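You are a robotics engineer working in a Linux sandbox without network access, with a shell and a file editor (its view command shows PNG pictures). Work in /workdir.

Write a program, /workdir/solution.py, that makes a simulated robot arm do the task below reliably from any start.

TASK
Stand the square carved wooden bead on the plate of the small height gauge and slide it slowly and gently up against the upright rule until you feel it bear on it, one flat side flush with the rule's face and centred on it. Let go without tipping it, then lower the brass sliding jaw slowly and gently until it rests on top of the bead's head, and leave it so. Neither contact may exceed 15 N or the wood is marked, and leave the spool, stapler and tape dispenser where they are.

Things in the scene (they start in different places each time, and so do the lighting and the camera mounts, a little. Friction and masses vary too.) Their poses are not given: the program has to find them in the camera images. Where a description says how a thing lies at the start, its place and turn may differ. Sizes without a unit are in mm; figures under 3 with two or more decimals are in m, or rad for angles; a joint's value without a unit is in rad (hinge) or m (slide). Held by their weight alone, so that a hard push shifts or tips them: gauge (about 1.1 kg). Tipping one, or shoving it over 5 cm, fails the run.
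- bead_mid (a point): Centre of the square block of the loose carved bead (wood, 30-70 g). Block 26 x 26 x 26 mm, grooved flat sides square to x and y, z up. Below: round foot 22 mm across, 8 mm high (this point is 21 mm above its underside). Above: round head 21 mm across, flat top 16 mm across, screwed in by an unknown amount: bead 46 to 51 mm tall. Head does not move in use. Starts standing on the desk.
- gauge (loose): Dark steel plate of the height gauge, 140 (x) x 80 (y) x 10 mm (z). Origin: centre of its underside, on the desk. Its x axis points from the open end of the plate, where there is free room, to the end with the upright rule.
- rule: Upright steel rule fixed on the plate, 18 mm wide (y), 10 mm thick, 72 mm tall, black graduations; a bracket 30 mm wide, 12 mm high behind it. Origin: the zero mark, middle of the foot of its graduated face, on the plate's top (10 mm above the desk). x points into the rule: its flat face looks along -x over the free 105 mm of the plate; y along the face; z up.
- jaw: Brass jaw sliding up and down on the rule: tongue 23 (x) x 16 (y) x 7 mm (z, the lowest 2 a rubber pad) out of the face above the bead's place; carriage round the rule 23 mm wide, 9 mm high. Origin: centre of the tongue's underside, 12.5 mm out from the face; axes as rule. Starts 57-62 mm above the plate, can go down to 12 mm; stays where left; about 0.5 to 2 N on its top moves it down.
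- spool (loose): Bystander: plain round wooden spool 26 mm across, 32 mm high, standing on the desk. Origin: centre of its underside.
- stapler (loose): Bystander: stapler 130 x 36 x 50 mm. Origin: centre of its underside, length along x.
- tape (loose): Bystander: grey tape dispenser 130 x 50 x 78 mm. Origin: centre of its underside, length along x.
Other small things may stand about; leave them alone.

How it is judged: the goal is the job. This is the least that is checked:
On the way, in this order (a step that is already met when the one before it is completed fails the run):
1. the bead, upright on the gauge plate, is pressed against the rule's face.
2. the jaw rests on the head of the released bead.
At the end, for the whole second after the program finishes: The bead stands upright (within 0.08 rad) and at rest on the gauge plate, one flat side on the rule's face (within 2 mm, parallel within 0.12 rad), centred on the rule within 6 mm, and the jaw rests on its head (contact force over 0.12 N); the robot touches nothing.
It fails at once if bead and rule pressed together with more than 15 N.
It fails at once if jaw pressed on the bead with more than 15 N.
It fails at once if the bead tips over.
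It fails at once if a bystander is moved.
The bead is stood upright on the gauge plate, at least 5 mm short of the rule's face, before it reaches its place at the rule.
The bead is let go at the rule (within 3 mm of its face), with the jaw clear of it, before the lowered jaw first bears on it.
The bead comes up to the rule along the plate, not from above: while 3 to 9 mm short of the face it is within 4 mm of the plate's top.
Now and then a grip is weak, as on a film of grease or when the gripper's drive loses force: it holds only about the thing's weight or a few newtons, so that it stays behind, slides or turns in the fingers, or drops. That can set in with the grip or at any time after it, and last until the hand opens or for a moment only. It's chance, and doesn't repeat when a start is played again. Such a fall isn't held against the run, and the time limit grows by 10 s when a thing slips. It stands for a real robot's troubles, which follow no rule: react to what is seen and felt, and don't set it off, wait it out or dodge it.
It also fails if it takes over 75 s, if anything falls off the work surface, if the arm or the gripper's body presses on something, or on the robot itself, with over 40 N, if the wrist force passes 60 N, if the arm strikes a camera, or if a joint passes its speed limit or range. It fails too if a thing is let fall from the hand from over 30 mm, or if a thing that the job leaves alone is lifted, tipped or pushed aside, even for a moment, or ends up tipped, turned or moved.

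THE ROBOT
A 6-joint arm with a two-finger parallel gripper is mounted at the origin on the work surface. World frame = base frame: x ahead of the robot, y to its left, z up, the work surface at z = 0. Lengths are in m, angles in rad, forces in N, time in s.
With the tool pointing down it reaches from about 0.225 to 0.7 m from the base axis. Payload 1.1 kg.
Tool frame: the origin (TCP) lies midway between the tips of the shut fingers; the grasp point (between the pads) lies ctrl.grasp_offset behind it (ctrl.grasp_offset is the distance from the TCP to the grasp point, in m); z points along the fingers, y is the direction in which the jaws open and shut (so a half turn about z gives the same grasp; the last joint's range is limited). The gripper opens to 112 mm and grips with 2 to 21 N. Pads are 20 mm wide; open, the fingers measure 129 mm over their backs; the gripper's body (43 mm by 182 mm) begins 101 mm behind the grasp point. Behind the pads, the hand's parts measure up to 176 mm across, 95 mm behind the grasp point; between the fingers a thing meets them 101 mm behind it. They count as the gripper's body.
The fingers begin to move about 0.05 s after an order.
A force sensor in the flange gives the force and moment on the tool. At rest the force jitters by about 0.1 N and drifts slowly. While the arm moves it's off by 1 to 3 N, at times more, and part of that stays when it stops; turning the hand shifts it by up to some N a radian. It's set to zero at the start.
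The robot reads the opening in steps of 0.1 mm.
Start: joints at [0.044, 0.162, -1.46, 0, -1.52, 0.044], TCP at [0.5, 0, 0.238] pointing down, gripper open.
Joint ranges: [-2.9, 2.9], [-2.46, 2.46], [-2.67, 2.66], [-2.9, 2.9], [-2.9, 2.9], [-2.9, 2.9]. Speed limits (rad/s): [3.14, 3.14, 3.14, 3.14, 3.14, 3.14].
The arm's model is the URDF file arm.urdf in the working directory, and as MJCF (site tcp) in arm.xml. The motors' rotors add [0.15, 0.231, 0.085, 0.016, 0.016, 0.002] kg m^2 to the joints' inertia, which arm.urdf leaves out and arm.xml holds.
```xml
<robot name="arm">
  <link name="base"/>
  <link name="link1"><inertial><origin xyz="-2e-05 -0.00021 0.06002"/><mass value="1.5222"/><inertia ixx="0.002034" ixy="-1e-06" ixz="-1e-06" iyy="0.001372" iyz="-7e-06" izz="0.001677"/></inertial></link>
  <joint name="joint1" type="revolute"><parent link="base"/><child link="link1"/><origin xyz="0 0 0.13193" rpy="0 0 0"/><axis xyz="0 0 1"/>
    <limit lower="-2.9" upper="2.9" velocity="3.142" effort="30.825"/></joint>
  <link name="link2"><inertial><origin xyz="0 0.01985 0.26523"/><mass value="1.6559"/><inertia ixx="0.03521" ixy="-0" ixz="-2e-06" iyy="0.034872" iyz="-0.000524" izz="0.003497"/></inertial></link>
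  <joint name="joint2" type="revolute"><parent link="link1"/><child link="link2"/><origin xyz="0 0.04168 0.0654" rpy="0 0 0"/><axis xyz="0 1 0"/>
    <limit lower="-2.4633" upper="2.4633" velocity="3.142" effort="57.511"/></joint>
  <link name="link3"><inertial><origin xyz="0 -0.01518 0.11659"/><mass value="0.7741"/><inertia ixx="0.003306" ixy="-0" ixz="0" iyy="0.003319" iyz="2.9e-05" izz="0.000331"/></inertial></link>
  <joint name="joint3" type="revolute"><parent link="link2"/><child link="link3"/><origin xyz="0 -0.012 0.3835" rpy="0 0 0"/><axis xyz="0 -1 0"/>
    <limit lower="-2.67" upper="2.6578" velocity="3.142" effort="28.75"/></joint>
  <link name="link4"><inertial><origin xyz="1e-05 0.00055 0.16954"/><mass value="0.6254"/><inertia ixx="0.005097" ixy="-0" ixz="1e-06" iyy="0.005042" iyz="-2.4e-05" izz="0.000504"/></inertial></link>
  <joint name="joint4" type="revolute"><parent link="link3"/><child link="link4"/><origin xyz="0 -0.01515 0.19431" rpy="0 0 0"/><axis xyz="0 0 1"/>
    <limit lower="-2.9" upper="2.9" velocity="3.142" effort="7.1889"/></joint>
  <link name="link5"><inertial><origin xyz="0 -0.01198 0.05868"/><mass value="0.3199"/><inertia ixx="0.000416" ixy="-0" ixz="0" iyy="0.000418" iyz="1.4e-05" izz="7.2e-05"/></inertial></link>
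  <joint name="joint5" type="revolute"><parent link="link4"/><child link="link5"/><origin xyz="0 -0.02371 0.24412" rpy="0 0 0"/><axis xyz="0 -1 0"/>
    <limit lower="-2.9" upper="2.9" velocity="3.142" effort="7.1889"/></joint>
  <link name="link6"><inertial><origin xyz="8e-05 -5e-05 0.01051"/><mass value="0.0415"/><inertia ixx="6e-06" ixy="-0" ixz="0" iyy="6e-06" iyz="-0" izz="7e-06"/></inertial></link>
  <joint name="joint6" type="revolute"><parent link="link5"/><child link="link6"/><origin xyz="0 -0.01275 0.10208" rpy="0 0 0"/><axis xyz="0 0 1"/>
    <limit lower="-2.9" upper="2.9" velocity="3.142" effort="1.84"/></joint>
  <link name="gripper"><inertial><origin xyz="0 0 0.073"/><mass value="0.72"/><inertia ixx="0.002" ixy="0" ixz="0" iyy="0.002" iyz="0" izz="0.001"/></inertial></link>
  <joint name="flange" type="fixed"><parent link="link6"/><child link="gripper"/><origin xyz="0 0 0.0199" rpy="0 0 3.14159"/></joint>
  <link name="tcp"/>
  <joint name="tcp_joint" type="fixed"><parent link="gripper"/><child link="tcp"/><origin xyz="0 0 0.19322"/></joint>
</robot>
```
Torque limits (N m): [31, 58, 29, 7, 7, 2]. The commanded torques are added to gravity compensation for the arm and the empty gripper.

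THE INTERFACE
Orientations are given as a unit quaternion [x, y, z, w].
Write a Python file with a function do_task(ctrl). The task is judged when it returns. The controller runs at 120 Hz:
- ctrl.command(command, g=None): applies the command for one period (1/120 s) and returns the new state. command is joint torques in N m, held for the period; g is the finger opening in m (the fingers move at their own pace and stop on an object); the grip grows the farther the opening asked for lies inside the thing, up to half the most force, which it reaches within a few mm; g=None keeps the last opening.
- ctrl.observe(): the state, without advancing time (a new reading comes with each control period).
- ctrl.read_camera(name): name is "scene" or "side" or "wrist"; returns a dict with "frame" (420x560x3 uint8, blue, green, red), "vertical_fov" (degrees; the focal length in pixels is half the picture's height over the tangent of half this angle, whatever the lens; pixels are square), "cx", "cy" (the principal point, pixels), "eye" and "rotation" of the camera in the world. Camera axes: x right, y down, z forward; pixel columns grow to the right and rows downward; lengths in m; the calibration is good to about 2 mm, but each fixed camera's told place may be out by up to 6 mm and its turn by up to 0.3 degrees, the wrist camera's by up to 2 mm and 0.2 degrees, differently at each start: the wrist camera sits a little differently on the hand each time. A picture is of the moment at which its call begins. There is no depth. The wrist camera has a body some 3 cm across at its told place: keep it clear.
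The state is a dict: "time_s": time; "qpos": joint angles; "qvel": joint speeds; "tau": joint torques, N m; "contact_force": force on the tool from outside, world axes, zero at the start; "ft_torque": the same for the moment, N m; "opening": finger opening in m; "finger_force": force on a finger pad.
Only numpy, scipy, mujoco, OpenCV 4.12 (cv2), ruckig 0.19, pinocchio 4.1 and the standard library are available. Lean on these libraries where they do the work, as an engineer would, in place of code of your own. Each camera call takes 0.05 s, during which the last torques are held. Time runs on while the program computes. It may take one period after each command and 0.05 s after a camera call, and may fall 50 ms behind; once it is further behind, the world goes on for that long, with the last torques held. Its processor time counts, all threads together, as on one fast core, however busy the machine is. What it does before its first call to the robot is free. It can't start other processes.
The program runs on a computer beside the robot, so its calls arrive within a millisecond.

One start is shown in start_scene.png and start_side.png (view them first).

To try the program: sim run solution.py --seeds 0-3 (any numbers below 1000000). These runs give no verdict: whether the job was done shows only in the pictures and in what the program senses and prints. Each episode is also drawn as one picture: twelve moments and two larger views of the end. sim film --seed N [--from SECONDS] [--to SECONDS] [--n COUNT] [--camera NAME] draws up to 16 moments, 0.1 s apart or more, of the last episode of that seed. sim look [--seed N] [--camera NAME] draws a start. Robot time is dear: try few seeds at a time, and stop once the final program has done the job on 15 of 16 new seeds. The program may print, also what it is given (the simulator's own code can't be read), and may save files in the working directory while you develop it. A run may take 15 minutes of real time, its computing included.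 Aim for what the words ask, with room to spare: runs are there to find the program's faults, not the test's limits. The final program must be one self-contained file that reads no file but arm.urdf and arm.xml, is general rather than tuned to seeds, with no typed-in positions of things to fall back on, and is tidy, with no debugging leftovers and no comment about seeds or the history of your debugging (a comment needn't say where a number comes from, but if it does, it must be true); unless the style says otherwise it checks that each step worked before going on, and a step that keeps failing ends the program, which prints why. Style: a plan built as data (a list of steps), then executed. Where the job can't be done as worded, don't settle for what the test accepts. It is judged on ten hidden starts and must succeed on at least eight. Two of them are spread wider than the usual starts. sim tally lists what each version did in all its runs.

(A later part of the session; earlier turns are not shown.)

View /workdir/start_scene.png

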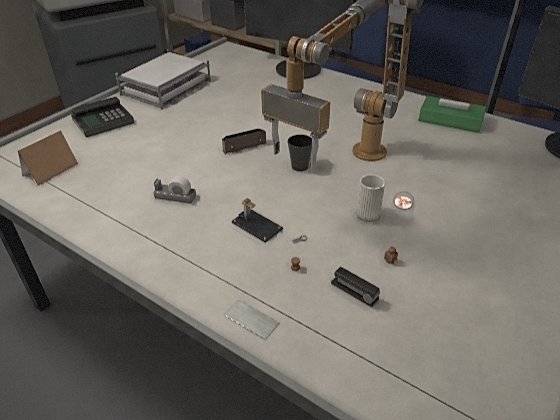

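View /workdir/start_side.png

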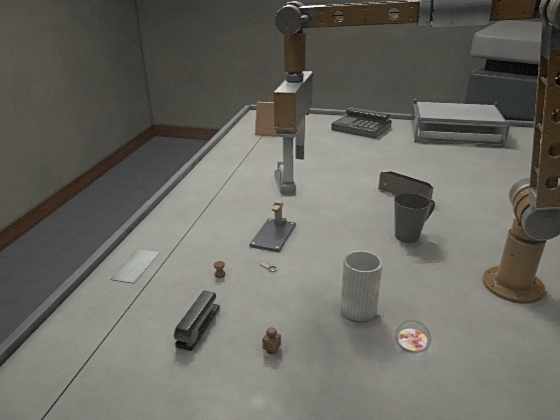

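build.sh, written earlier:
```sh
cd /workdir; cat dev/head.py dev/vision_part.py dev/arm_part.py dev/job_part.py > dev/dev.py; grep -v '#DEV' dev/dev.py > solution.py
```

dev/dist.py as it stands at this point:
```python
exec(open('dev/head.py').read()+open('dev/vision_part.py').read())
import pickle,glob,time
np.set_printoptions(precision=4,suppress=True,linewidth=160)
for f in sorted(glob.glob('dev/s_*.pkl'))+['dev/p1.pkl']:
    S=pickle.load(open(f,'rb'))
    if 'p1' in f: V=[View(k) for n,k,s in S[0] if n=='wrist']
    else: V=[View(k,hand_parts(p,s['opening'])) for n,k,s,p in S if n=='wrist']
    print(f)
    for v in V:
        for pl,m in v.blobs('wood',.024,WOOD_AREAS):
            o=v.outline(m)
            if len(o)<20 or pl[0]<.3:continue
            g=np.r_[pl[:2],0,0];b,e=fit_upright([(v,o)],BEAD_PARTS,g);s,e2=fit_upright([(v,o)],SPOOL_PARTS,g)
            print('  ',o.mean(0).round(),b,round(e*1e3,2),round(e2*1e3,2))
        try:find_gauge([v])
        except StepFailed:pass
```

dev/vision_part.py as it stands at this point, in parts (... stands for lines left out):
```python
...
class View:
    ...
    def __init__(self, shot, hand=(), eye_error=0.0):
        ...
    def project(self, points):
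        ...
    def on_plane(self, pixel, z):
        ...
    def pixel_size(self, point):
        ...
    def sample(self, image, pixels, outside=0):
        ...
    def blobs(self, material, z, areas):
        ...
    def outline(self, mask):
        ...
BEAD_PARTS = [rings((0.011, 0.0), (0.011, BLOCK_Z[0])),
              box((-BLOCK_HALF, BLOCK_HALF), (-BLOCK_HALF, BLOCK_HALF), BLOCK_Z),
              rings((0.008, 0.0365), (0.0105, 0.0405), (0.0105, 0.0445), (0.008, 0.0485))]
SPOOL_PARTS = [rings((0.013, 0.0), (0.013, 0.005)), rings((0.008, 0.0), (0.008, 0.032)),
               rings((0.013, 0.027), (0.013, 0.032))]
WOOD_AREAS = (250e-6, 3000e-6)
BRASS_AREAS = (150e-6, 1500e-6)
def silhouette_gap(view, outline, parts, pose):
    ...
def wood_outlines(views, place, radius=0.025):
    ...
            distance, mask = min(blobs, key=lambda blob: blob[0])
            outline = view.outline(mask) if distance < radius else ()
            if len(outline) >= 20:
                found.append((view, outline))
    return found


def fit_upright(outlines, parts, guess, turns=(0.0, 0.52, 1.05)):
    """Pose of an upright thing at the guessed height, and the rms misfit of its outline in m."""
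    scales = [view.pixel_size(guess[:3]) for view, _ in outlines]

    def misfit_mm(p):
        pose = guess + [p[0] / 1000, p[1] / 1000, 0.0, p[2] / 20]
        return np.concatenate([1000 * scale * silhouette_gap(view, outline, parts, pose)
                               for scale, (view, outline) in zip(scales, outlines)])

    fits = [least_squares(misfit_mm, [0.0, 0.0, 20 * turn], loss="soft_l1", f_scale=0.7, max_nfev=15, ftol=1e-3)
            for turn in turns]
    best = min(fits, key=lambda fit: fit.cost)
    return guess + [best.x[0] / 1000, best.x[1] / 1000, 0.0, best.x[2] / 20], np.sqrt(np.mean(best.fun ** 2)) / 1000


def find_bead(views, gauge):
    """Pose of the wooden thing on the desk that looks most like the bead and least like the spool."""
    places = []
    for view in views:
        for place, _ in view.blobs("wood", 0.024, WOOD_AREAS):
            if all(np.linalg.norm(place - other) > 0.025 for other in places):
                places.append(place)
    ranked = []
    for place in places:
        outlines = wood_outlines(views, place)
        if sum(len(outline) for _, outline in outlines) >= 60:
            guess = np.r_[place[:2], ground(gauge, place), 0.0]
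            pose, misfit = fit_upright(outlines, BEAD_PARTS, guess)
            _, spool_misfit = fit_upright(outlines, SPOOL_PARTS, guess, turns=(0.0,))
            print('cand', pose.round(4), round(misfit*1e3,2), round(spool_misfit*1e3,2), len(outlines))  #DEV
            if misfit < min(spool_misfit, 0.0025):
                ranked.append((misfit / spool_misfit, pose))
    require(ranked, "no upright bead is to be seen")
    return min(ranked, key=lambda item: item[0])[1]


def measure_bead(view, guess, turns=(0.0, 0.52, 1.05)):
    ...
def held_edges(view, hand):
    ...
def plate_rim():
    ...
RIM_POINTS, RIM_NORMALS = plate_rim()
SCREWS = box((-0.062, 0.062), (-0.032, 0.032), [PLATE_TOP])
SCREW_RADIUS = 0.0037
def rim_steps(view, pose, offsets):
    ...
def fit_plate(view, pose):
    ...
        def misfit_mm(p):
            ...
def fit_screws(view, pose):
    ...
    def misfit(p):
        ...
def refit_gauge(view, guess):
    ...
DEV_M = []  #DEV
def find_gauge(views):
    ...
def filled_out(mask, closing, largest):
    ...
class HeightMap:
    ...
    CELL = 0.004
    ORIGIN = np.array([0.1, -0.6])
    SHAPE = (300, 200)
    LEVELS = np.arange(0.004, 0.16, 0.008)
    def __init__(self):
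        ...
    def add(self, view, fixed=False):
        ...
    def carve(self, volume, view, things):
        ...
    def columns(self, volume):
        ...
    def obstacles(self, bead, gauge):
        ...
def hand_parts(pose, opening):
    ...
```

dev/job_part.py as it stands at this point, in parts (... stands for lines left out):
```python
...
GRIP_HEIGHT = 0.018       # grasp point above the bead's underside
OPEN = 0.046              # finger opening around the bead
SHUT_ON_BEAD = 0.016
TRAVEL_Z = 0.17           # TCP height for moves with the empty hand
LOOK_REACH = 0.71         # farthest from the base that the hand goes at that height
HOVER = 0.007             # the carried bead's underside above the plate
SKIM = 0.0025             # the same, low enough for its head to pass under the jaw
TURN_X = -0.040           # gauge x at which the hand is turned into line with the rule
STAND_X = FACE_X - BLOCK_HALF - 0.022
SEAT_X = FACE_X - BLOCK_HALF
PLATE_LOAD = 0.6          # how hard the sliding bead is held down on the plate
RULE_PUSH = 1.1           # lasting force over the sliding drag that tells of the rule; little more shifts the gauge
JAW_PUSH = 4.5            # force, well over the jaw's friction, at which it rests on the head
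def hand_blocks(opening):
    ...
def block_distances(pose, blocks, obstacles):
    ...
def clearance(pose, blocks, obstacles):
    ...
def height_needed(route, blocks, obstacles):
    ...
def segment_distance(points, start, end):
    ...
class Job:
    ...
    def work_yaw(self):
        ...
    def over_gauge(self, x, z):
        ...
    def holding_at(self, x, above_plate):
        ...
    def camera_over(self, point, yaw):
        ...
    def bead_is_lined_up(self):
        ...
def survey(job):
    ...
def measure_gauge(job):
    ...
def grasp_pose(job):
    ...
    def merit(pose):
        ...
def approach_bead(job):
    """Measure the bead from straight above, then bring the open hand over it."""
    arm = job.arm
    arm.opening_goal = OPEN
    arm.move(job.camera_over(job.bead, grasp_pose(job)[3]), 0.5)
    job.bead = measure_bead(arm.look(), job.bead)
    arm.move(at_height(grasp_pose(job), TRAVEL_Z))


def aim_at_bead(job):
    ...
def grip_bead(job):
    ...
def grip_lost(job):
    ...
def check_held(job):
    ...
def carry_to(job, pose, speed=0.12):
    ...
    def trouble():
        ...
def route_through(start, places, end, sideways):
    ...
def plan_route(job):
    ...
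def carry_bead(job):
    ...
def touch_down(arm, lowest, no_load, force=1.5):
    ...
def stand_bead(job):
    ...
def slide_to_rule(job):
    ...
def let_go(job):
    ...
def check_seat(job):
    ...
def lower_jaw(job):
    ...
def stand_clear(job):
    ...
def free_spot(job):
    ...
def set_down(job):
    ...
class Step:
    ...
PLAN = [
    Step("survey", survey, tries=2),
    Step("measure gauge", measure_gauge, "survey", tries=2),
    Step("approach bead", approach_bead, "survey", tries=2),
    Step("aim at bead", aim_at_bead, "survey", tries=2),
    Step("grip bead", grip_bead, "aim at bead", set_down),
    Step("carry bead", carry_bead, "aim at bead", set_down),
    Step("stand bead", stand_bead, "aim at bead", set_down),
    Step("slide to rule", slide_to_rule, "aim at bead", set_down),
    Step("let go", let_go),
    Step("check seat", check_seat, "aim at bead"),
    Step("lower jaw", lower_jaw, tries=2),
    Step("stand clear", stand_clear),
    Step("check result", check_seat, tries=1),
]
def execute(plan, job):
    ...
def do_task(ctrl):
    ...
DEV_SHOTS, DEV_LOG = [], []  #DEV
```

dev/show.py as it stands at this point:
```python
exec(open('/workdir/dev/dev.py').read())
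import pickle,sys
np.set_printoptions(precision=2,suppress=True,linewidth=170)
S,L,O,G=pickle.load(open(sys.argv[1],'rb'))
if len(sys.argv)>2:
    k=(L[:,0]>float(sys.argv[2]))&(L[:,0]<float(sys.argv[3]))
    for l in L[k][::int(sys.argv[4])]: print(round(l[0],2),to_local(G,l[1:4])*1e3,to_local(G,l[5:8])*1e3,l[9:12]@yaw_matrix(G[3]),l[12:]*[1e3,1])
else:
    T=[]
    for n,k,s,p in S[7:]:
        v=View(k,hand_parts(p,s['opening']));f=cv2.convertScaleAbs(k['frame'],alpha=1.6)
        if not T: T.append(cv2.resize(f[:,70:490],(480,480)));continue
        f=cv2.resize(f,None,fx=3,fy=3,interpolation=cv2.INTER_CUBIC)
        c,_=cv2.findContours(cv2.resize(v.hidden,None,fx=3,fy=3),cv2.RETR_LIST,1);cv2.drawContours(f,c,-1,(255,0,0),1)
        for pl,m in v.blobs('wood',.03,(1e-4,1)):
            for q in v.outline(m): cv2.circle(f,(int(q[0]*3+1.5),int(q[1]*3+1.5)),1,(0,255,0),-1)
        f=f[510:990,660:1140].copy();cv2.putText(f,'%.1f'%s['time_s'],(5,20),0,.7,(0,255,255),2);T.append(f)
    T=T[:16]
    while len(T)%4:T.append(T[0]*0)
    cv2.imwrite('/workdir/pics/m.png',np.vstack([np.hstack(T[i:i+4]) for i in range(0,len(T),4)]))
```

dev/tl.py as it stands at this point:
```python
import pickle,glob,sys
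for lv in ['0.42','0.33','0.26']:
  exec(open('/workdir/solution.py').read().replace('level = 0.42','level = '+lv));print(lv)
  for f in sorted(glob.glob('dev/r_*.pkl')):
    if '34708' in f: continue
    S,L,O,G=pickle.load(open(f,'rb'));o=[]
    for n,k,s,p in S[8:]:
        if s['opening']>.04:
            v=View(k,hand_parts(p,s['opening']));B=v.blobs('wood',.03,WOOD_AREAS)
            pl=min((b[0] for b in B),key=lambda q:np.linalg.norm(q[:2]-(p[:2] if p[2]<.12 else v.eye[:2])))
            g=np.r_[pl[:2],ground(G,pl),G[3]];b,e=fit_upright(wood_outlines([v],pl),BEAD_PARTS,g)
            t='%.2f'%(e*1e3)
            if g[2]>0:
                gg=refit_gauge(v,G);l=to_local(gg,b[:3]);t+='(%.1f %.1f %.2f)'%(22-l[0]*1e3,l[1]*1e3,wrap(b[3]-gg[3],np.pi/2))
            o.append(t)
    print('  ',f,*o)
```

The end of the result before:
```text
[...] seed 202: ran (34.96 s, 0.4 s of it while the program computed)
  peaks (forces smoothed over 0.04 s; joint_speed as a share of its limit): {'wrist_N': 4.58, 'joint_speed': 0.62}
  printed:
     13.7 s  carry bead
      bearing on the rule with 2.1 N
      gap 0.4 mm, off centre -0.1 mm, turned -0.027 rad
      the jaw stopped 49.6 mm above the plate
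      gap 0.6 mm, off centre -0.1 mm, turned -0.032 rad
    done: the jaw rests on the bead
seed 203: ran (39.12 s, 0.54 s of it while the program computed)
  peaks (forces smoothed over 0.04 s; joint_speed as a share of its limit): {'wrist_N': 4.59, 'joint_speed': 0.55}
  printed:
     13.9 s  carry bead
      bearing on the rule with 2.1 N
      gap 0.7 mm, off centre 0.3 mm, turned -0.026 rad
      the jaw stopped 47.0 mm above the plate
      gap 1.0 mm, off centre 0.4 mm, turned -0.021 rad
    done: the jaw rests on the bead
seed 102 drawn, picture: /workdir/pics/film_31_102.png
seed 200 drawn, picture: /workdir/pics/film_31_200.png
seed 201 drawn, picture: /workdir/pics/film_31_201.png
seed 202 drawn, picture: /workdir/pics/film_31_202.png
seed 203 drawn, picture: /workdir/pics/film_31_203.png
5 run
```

```bash
cd /workdir; sim film --seed 200 --from 13.5 --to 21 --n 16 --camera wrist | tee dev/o.txt; cp $(grep -o '/workdir/pics/.*png' dev/o.txt) pics/m.png
```

View /workdir/pics/m.png

View /workdir/pics/film_31_200.png

```text
picture: /workdir/pics/part_0_200.png
```

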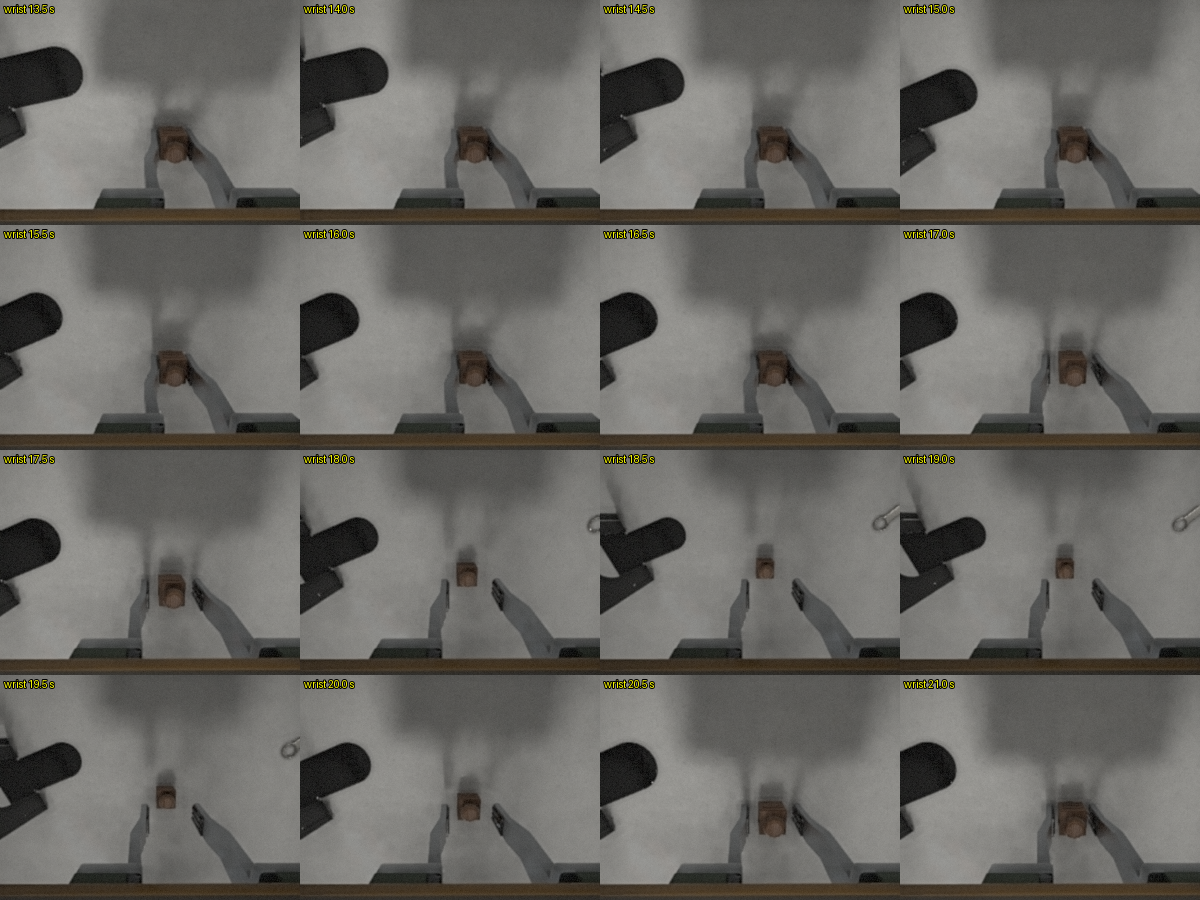

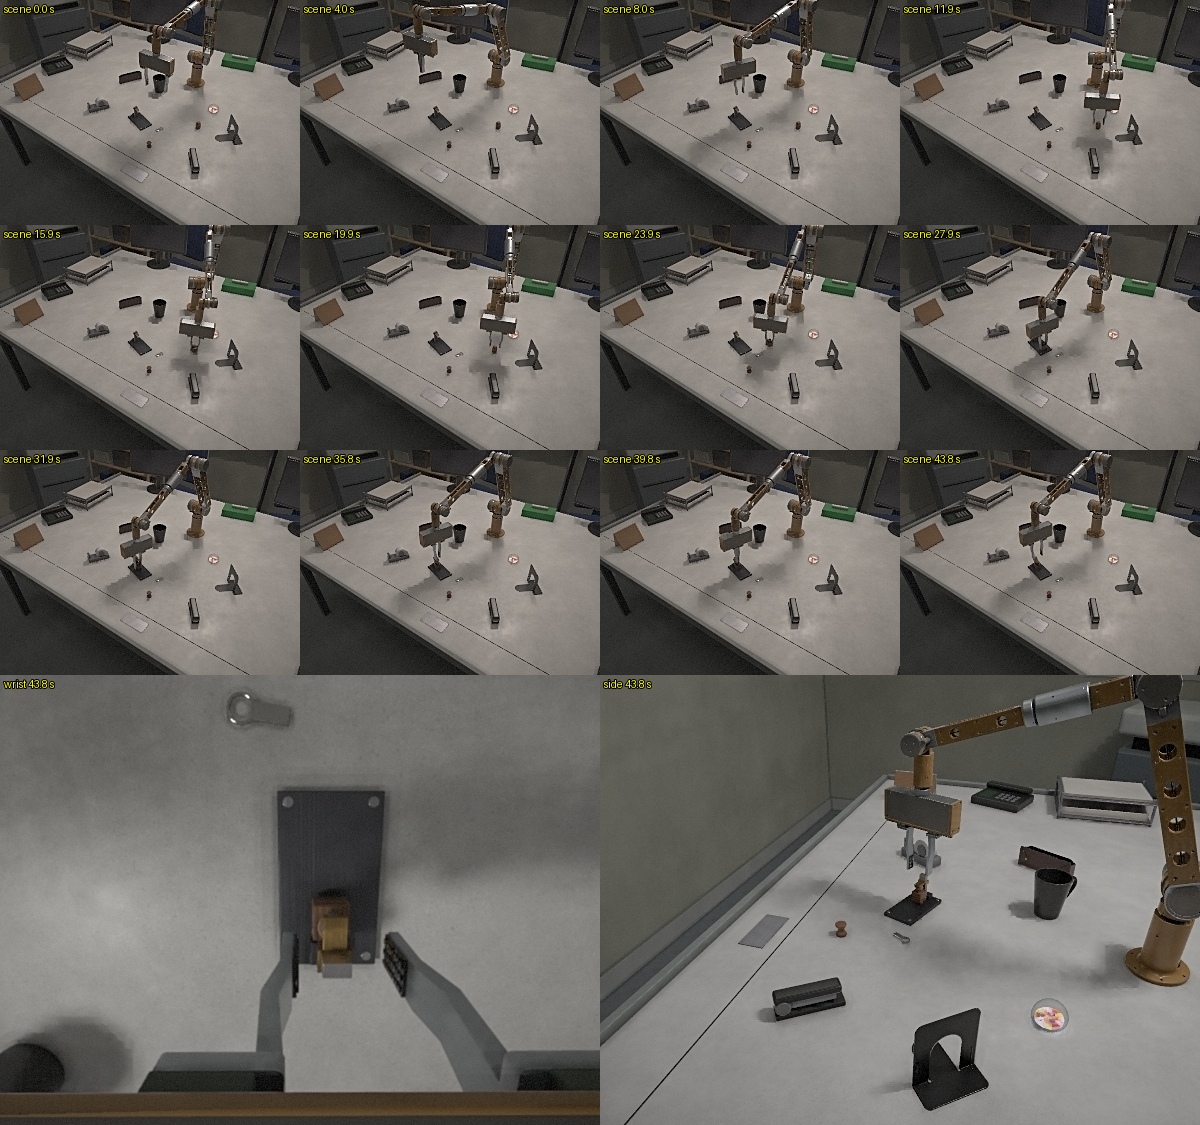

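```bash
cd /workdir; for s in 204-207 208-211; do sim run solution.py --seeds $s | grep -v ' s  \(survey\|measure\|approach\|aim\|grip\|let go\|stand\|check\|lower\|slide\|carry\)\|printed\|drawn'; done
```

```text
seed 204: ran (33.54 s, 0.29 s of it while the program computed)
  peaks (forces smoothed over 0.04 s; joint_speed as a share of its limit): {'wrist_N': 4.66, 'joint_speed': 0.6}
      bearing on the rule with 1.7 N
      gap 0.4 mm, off centre -0.6 mm, turned -0.039 rad
      the jaw stopped 48.9 mm above the plate
      gap 0.6 mm, off centre -0.7 mm, turned -0.031 rad
    done: the jaw rests on the bead
seed 205: ran (55.49 s, 0.25 s of it while the program computed)
  peaks (forces smoothed over 0.04 s; joint_speed as a share of its limit): {'wrist_N': 4.64, 'joint_speed': 0.57}
      bearing on the rule with 1.7 N
      failed: the outline is not that of an upright bead
      bearing on the rule with 1.9 N
      failed: the outline is not that of an upright bead
      bearing on the rule with 1.8 N
      gap 0.7 mm, off centre 0.1 mm, turned 0.007 rad
      the jaw stopped 48.0 mm above the plate
      gap 0.6 mm, off centre 0.3 mm, turned 0.009 rad
    done: the jaw rests on the bead
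seed 206: ran (35.33 s, 0.35 s of it while the program computed)
  peaks (forces smoothed over 0.04 s; joint_speed as a share of its limit): {'wrist_N': 4.28, 'joint_speed': 0.65}
      bearing on the rule with 1.9 N
      gap -0.8 mm, off centre -0.1 mm, turned 0.006 rad
      the jaw stopped 49.1 mm above the plate
      gap -0.6 mm, off centre -0.1 mm, turned -0.005 rad
    done: the jaw rests on the bead
seed 207: ran (38.33 s, 0.27 s of it while the program computed)
  peaks (forces smoothed over 0.04 s; joint_speed as a share of its limit): {'wrist_N': 5.47, 'joint_speed': 0.61}
      bearing on the rule with 1.9 N
      gap 0.1 mm, off centre 0.1 mm, turned -0.018 rad
      the jaw stopped 46.3 mm above the plate
      gap -0.1 mm, off centre 0.4 mm, turned -0.017 rad
    done: the jaw rests on the bead
4 run
seed 208: ran (38.31 s, 0.31 s of it while the program computed)
  peaks (forces smoothed over 0.04 s; joint_speed as a share of its limit): {'wrist_N': 4.49, 'joint_speed': 0.57}
      bearing on the rule with 2.0 N
      gap 0.5 mm, off centre 0.5 mm, turned 0.004 rad
      the jaw stopped 50.8 mm above the plate
      gap 0.5 mm, off centre 0.3 mm, turned -0.026 rad
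    done: the jaw rests on the bead
seed 209: ran (38.44 s, 0.31 s of it while the program computed)
  peaks (forces smoothed over 0.04 s; joint_speed as a share of its limit): {'wrist_N': 4.89, 'joint_speed': 0.62}
      bearing on the rule with 2.2 N
      gap 1.0 mm, off centre 1.3 mm, turned -0.031 rad
      the jaw stopped 48.7 mm above the plate
      gap 1.0 mm, off centre 1.8 mm, turned -0.044 rad
    done: the jaw rests on the bead
seed 210: ran (39.48 s, 0.16 s of it while the program computed)
  peaks (forces smoothed over 0.04 s; joint_speed as a share of its limit): {'wrist_N': 5.08, 'joint_speed': 0.59}
      bearing on the rule with 2.2 N
      gap -0.0 mm, off centre -0.6 mm, turned -0.021 rad
      the jaw stopped 48.4 mm above the plate
      gap 0.3 mm, off centre -0.6 mm, turned -0.053 rad
    done: the jaw rests on the bead
seed 211: ran (48.66 s, 0.38 s of it while the program computed)
  peaks (forces smoothed over 0.04 s; joint_speed as a share of its limit): {'wrist_N': 4.03, 'joint_speed': 0.63}
      bearing on the rule with 1.9 N
      failed: the outline is not that of an upright bead
      bearing on the rule with 1.1 N
      gap -0.1 mm, off centre -0.2 mm, turned -0.006 rad
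      the jaw stopped 47.2 mm above the plate
      gap 0.2 mm, off centre -0.0 mm, turned -0.024 rad
    done: the jaw rests on the bead
4 run
```

```bash
cd /workdir; sim run dev/dev.py --seeds 205,211 | grep 'bead \[\|failed\|pkl\|^seed.*ran\|check' | tee dev/o.txt; i=0; for f in $(grep -o 'dev/r_.*pkl' dev/o.txt); do python dev/show.py $f; cp pics/m.png pics/k$i.png; i=1; done; python -c "
import cv2,numpy as np
cv2.imwrite('pics/m.png',np.vstack([cv2.imread('pics/k%d.png'%i)[480:1440] for i in (0,1)]))"
```

View /workdir/pics/m.png

```text
seed 205: ran (57.32 s, 0.71 s of it while the program computed)
      bead [0.6113 0.1007 0.     0.6117] 0.39 82
      bead [0.611  0.1006 0.     0.6145] 0.59 83
     28.0 s  check seat
      bead [ 0.5423 -0.3051  0.01   -1.9222] 2.18 39
      failed: the outline is not that of an upright bead
      bead [ 0.5423 -0.3048  0.01    1.1919] 0.99 38
     37.8 s  check seat
      bead [ 0.5423 -0.3056  0.01   -1.9267] 2.02 34
      failed: the outline is not that of an upright bead
      bead [ 0.5423 -0.3057  0.01    1.2405] 2.8 39
      failed: the outline is not that of an upright bead
      bead [ 0.5424 -0.309   0.01    1.2654] 2.38 24
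      failed: the outline is not that of an upright bead
      failed: the bead is not where it should be
    dev/r_77425.pkl
seed 211: ran (46.07 s, 0.54 s of it while the program computed)
      bead [0.4048 0.3651 0.     1.9115] 0.26 81
      bead [0.4044 0.3651 0.     1.9141] 0.49 83
      failed: the grip gave way or the bead met something
      bead [0.4052 0.3661 0.     0.3515] 0.42 83
     37.5 s  check seat
      bead [ 0.4597 -0.1107  0.01   -1.4692] 0.6 44
     44.5 s  check result
      bead [ 0.4596 -0.1107  0.01   -1.4693] 0.58 44
    dev/r_15410.pkl
```

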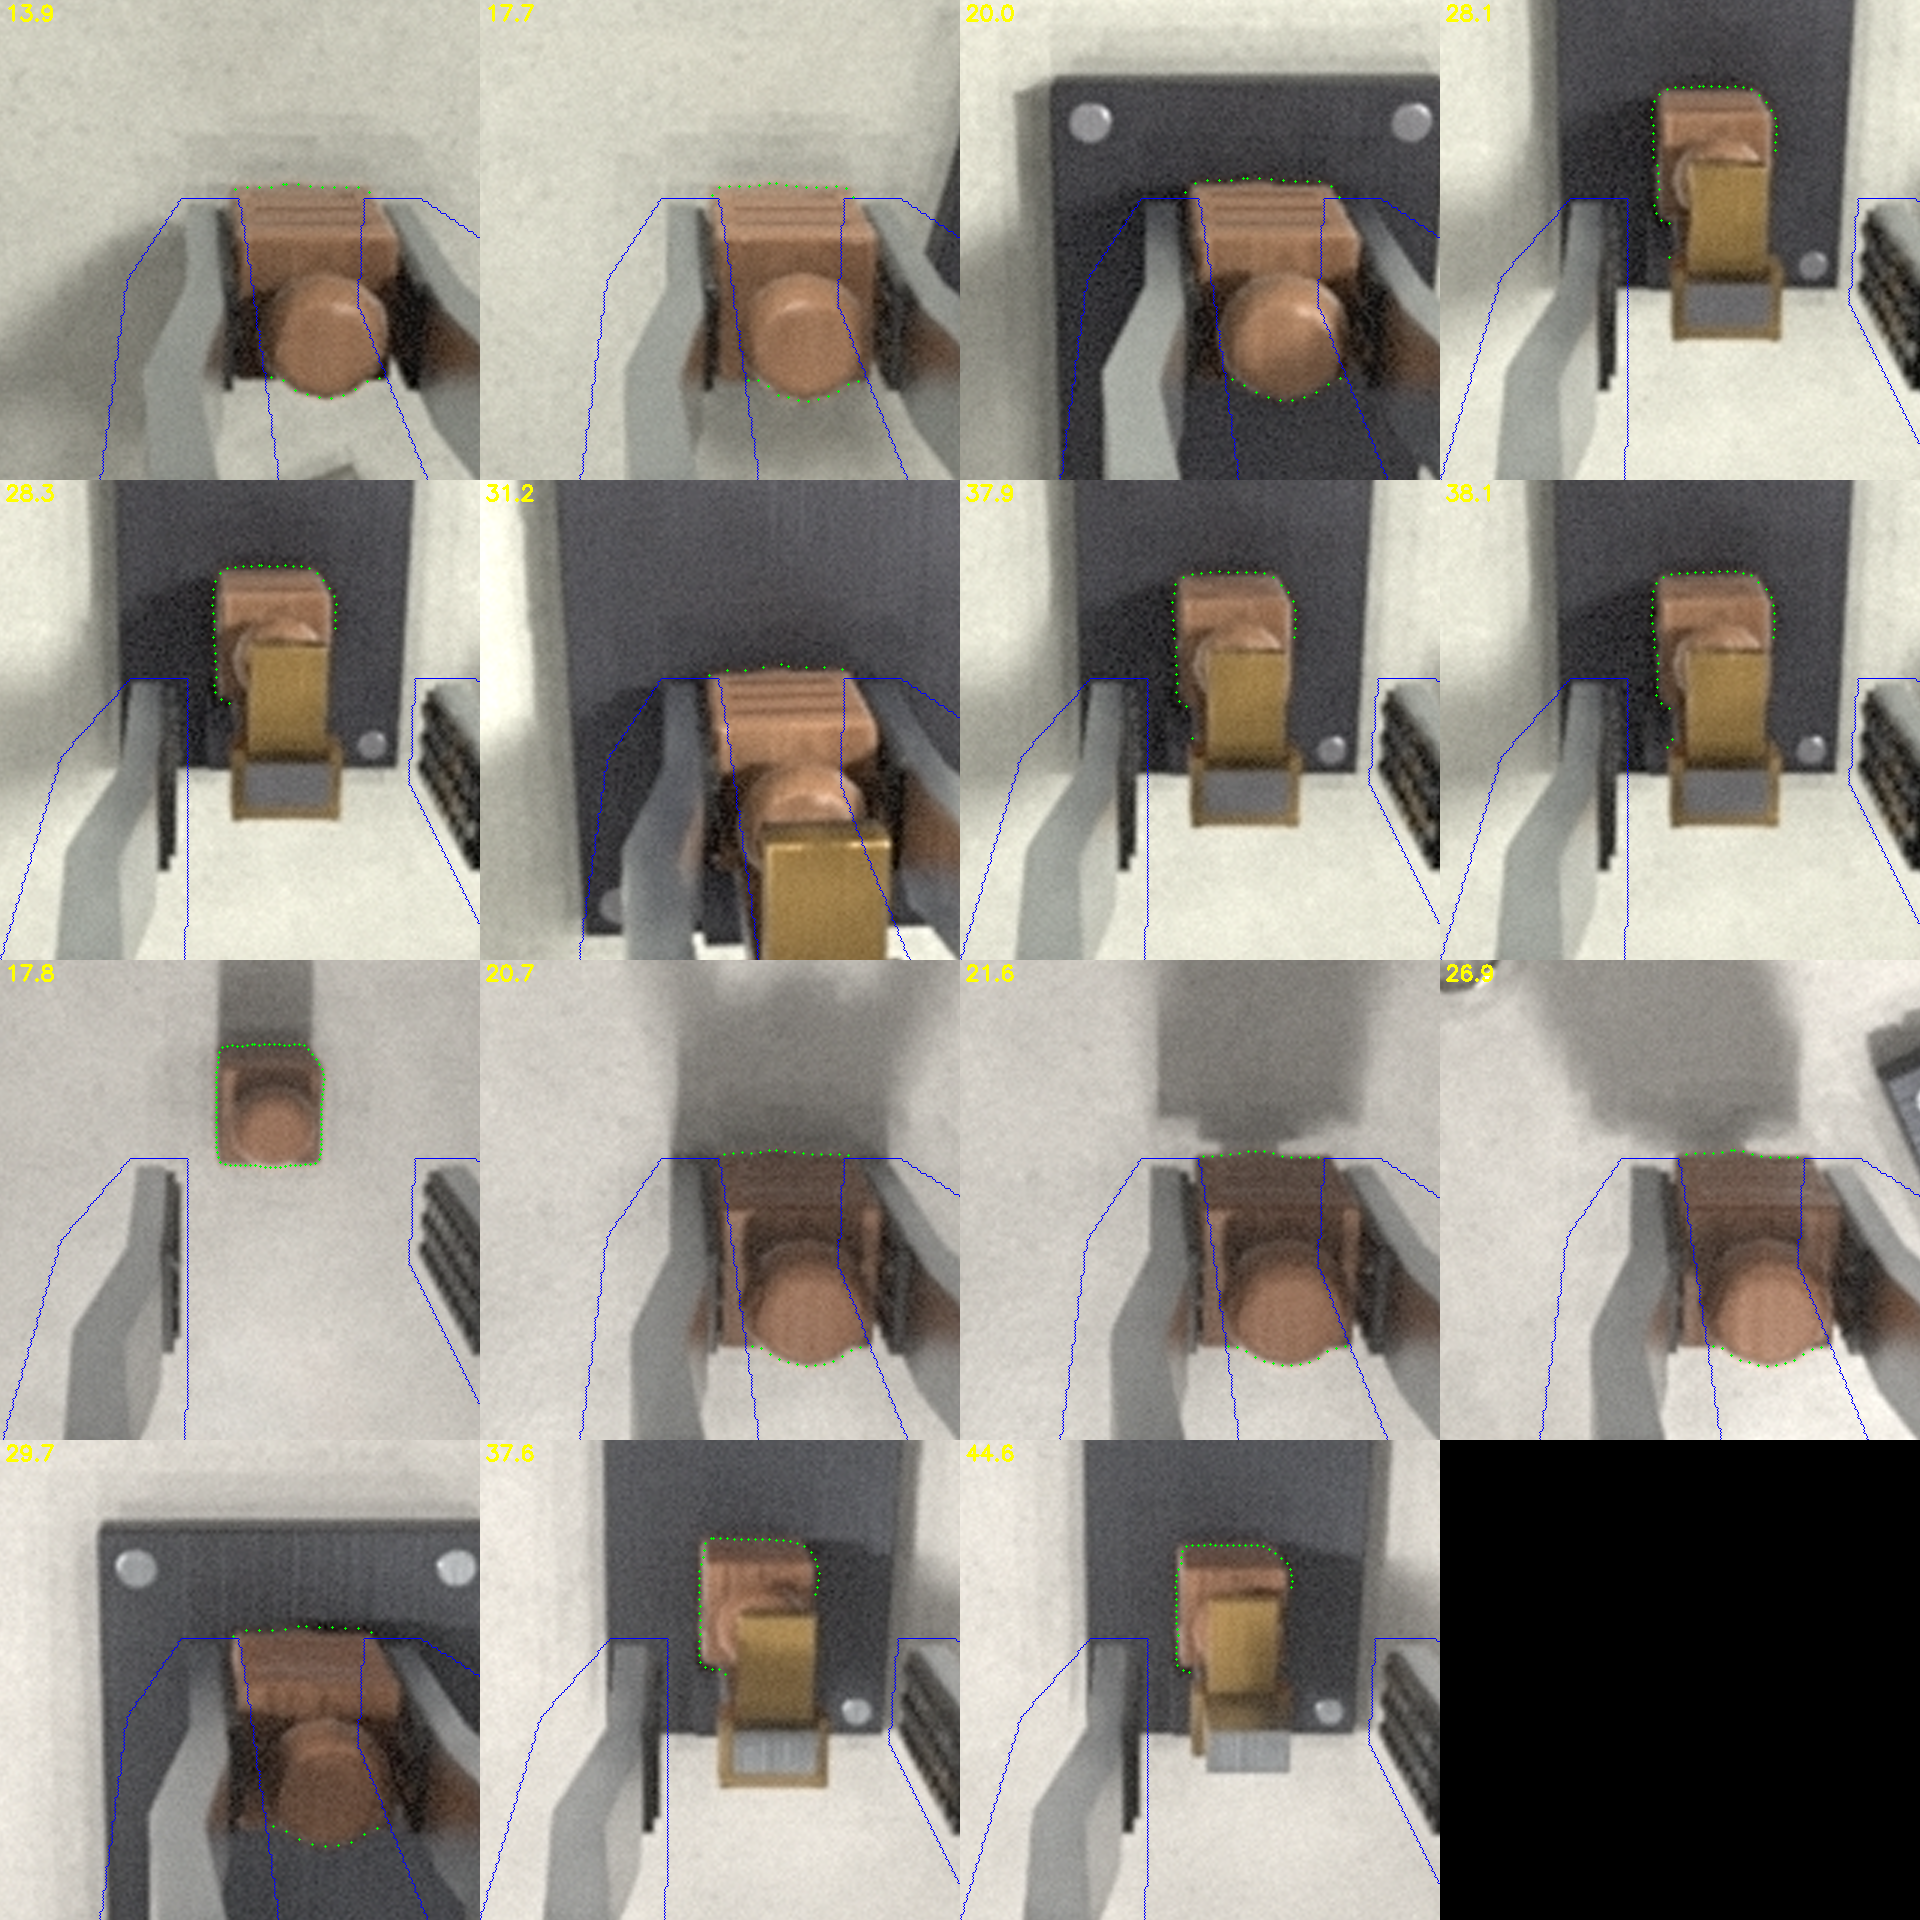

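```bash
cd /workdir; python dev/show.py dev/r_15410.pkl 13.3 16.5 10 | cut -c1-130; python - <<'E'
exec(open('dev/ed.py').read())
s=open('dev/vision_part.py').read()
s=between(s,"def fit_upright","def find_bead",'''def fit_upright(outlines, parts, guess, turns=(0.0, 0.52, 1.05)):
    """Pose of an upright thing at the guessed height, and the rms misfit of its outline in m.

    Blur may widen the outline by up to half a pixel or so, and reflections add stray points to it.
    """
    scales = [view.pixel_size(guess[:3]) for view, _ in outlines]

    def pose_at(p):
        return guess + [p[0] / 1000, p[1] / 1000, 0.0, p[2] / 20]

    def misfit_mm(p):
        return np.concatenate([1000 * scale * silhouette_gap(view, outline, parts, pose_at(p)) - p[3]
                               for scale, (view, outline) in zip(scales, outlines)])

    bounds = np.array([np.inf, np.inf, np.inf, 0.8])
    fits = [least_squares(misfit_mm, [0.0, 0.0, 20 * turn + 1.0, 0.0], bounds=(-bounds, bounds), loss="soft_l1",
                          f_scale=0.5, max_nfev=15, ftol=1e-3) for turn in turns]
    best = min(fits, key=lambda fit: fit.cost)
    kept = np.sort(best.fun ** 2)[:int(0.85 * len(best.fun))]
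    return pose_at(best.x), np.sqrt(kept.mean()) / 1000


''').replace("by up to half a pixel or so","or narrow it a little").replace("widen the outline or","widen the outline or")
open('dev/vision_part.py','w').write(s)
s=open('dev/job_part.py').read()
s=rep(s,'''    arm.move(job.camera_over(job.bead, grasp_pose(job)[3]), 0.5)
    job.bead = measure_bead(arm.look(), job.bead)
''','''    if job.bead[2] == 0.0:                        # on the plate, the jaw may hide it from above
        arm.move(job.camera_over(job.bead, grasp_pose(job)[3]), 0.5)
        job.bead = measure_bead(arm.look(), job.bead)
''')
open('dev/job_part.py','w').write(s)
E
sh dev/build.sh; cat > dev/tl.py <<'E'
import pickle,glob,sys
src=open('/workdir/dev/dev.py').read()
src='\n'.join(l for l in src.split('\n') if not ('#DEV' in l and 'print' in l and "'cand'" not in l and 'pickle' not in l)).replace("print('cand', pose.round(4),","print('    cand', pose[:2].round(2),")
exec(src)
for f in sorted(glob.glob('dev/r_*.pkl')):
    if '34708' in f: continue
    S,L,O,G=pickle.load(open(f,'rb'));o=[]
    find_bead([View(k,hand_parts(p,s['opening'])) for n,k,s,p in S[:4]],G)
    for n,k,s,p in S[8:]:
        if s['opening']>.04 and n=='wrist':
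            v=View(k,hand_parts(p,s['opening']));B=v.blobs('wood',.03,WOOD_AREAS)
            pl=min((b[0] for b in B),key=lambda q:np.linalg.norm(q[:2]-(p[:2] if p[2]<.12 else v.eye[:2])))
            g=np.r_[pl[:2],ground(G,pl),G[3]];ol=wood_outlines([v],pl)
            if not ol: o.append('none');continue
            b,e=fit_upright(ol,BEAD_PARTS,g,(0.,) if g[2]>0 else (0,.52,1.05))
            t='%.2f'%(e*1e3)
            if g[2]>0:
                gg=refit_gauge(v,G);l=to_local(gg,b[:3]);t+='(%.1f %.1f %.2f)'%(22-l[0]*1e3,l[1]*1e3,wrap(b[3]-gg[3],np.pi/2))
            o.append(t)
    print(f,*o)
E
python dev/tl.py | grep -v '\[0.2'
```

```text
13.31 [-456.3    18.74    6.66] [-456.13   18.42    6.5 ] [-0.36  0.36  0.38] [31.69  0.  ]
13.39 [-456.29   18.72    6.65] [-456.13   18.42    6.5 ] [-0.27  0.26  0.12] [27.66  0.  ]
13.48 [-456.23   18.75    6.64] [-456.13   18.42    6.5 ] [-0.07  0.47  0.16] [25.99 10.5 ]
13.56 [-456.24   18.74    6.67] [-456.13   18.42    6.5 ] [-0.3   0.34  0.06] [25.99 10.5 ]
13.64 [-456.24   18.73    6.64] [-456.13   18.42    6.5 ] [-0.18  0.26  0.22] [25.99 10.5 ]
13.72 [-456.26   18.75    6.66] [-456.13   18.42    6.5 ] [-0.22  0.5   0.21] [25.99 10.5 ]
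13.95 [-456.25   18.73    6.65] [-456.13   18.42    6.56] [-0.23  0.36 -0.13] [25.99 10.5 ]
14.03 [-456.23   18.71    6.8 ] [-456.13   18.42    7.41] [-0.27  0.55 -0.61] [25.99 10.5 ]
14.12 [-455.93   18.26    9.05] [-456.13   18.42    9.82] [-0.87  0.8  -1.51] [25.99 10.5 ]
14.2 [-455.66   17.94   13.6 ] [-456.13   18.42   13.61] [-0.73  0.07 -1.01] [25.99 10.5 ]
14.28 [-455.65   17.93   17.74] [-456.13   18.42   17.77] [-0.64  0.77 -0.8 ] [25.99 10.5 ]
14.37 [-455.63   17.83   21.03] [-456.13   18.42   21.18] [-0.7   0.5  -0.27] [25.99 10.5 ]
14.45 [-455.75   18.03   23.03] [-456.13   18.42   23.03] [-0.67  0.58 -0.32] [25.99 10.5 ]
14.53 [-455.84   18.2    23.37] [-456.13   18.42   23.48] [-0.31  0.51 -0.93] [25.99  3.98]
14.62 [-455.86   18.12   23.44] [-456.13   18.42   23.48] [-0.25  0.39 -0.58] [25.99 10.5 ]
14.7 [-455.83   18.16   23.38] [-456.13   18.42   23.48] [-0.38  0.2  -0.61] [25.99 10.5 ]
14.78 [-455.81   18.08   23.29] [-456.13   18.42   23.48] [-0.22  0.37 -0.91] [25.99 10.5 ]
14.87 [-455.84   18.16   23.29] [-456.13   18.42   23.36] [-0.07  0.29 -0.85] [25.99 10.5 ]
14.95 [-456.25   18.74   23.28] [-456.13   18.42   22.47] [0.07 0.58 0.21] [25.99 10.5 ]
15.03 [-456.62   19.26   21.46] [-456.13   18.42   20.88] [ 0.14  0.46 -0.39] [25.99 10.5 ]
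15.12 [-456.51   19.1    19.23] [-456.13   18.42   19.21] [-0.04 -0.02 -0.42] [25.99 10.5 ]
15.2 [-456.23   18.7    17.8 ] [-456.13   18.42   17.55] [-0.06 -0.64 -0.4 ] [25.99 10.5 ]
15.28 [-456.01   18.4    15.99] [-456.13   18.42   15.88] [-0.41  0.37 -0.15] [25.99 10.5 ]
15.37 [-455.96   18.31   14.22] [-456.13   18.42   14.21] [-0.48 -0.04  0.51] [25.99 10.5 ]
15.45 [-456.14   18.55   12.66] [-456.13   18.42   12.55] [ 0.47 -0.39  0.44] [25.99 10.5 ]
15.53 [-456.53   19.07   11.55] [-456.13   18.42   11.03] [-0.06  0.13  0.82] [25.99 10.5 ]
15.62 [-456.69   19.27   11.55] [-456.56   19.12   11.56] [-0.08  0.08  0.09] [25.99 10.5 ]
15.7 [-457.2    19.94   11.77] [-456.56   19.12   11.56] [-0.21 -0.15  0.72] [26.69  0.  ]
15.78 [-457.1    19.86   11.78] [-456.56   19.12   11.56] [-0.23  0.    0.69] [27.94  0.  ]
15.87 [-456.67   19.24   11.75] [-456.56   19.12   11.56] [-0.16  0.17  0.23] [28.77  0.  ]
15.95 [-456.29   18.73   11.72] [-456.56   19.12   11.56] [ 0.23 -0.22 -0.04] [28.91  0.  ]
16.03 [-456.15   18.51   11.66] [-456.56   19.12   11.56] [ 0.13  0.18 -0.42] [29.47  0.  ]
16.12 [-456.12   18.51   11.61] [-456.56   19.12   11.56] [-0.08  0.42 -0.08] [37.25  0.  ]
16.2 [-456.15   18.48   11.6 ] [-456.56   19.12   11.56] [-0.06  0.    0.19] [44.34  0.  ]
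16.28 [-456.13   18.5    11.62] [-456.56   19.12   11.56] [-0.24  0.21 -0.15] [45.73  0.  ]
16.37 [-456.23   18.63   11.56] [-456.56   19.12   11.56] [-0.1   0.61 -0.01] [46.01  0.  ]
16.45 [-456.29   18.69   11.56] [-456.56   19.12   11.56] [-0.18  0.32  0.11] [46.01  0.  ]
    cand [0.66 0.1 ] 1.33 0.65 2
    cand [0.4  0.37] 0.46 1.37 2
    cand [ 0.29 -0.42] 3.66 4.89 2
dev/r_15410.pkl 0.15 0.22 0.21 0.24(-1.0 0.2 -0.04) 0.28(-1.0 0.3 -0.03)
    cand [0.72 0.1 ] 1.67 0.52 2
    cand [0.59 0.29] 0.34 1.35 2
dev/r_21321.pkl 0.12 0.28 0.12(-0.5 1.1 -0.02) 0.19(-0.4 1.1 -0.02)
    cand [0.67 0.14] 1.39 0.61 2
    cand [0.59 0.12] 0.98 2.81 4
    cand [ 0.19 -0.39] 6.7 6.59 1
dev/r_29050.pkl 0.16 0.24 0.25(63.1 0.3 -0.04) 0.27(0.0 0.4 0.00) 0.34(0.4 0.3 0.01)
    cand [0.67 0.14] 1.41 0.62 2
    cand [0.59 0.12] 0.96 2.79 4
    cand [ 0.24 -0.43] 7.3 8.26 1
dev/r_32383.pkl 0.18 0.27 0.33(0.0 0.3 0.01) 0.28(0.3 -0.2 0.02)
    cand [0.71 0.04] 1.99 0.66 2
    cand [0.56 0.3 ] 0.68 1.5 2
dev/r_4595.pkl 0.25 0.51 0.43 0.36(-0.6 1.2 -0.02) 0.43(-0.1 1.0 -0.04)
    cand [0.71 0.13] 1.62 0.48 2
    cand [0.46 0.16] 0.89 2.39 4
dev/r_52986.pkl 0.14 0.20 0.25 0.16(-1.0 0.5 -0.02) 0.26(-1.4 0.8 -0.00)
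    cand [0.68 0.09] 1.58 0.67 2
    cand [0.59 0.09] 0.73 2.79 4
dev/r_54199.pkl 0.21 0.27 0.28(0.6 0.6 -0.00) 0.39(0.8 0.4 -0.00)
    cand [0.71 0.13] 1.62 0.44 2
    cand [0.46 0.16] 0.87 2.42 4
dev/r_65731.pkl 0.16 0.18 0.15(-0.5 0.9 -0.02) 0.20(-0.6 0.7 -0.03)
    cand [0.71 0.13] 1.82 0.51 2
    cand [0.61 0.1 ] 0.6 2.78 4
    cand [ 0.3  -0.43] 5.28 7.26 1
dev/r_77425.pkl 0.17 0.34 0.53(-0.2 -0.1 0.01) 0.37(-0.1 -0.0 -0.00) 0.39(-0.4 0.1 0.01) 0.47(-0.4 0.2 0.03) 1.01(-3.4 0.6 0.02) none
    cand [0.7  0.12] 1.99 0.7 2
    cand [0.62 0.11] 1.12 2.98 4
dev/r_80395.pkl 0.33 0.28 0.39(-0.2 -1.8 0.01) 0.44(0.1 -0.9 -0.02) 0.33(0.5 -0.9 -0.01)
    cand [0.71 0.04] 2.04 0.72 2
    cand [0.56 0.3 ] 0.72 1.54 2
dev/r_8518.pkl 0.20 0.41 0.42 0.26(-0.9 1.0 -0.03) 0.37(-0.5 1.0 -0.05)
    cand [0.72 0.07] 2.44 0.58 2
    cand [0.45 0.18] 0.56 1.63 3
    cand [ 0.29 -0.42] 6.63 6.78 2
dev/r_91308.pkl 0.17 0.28 0.28(0.3 -0.2 -0.01) 0.40(0.5 0.1 0.01)
```

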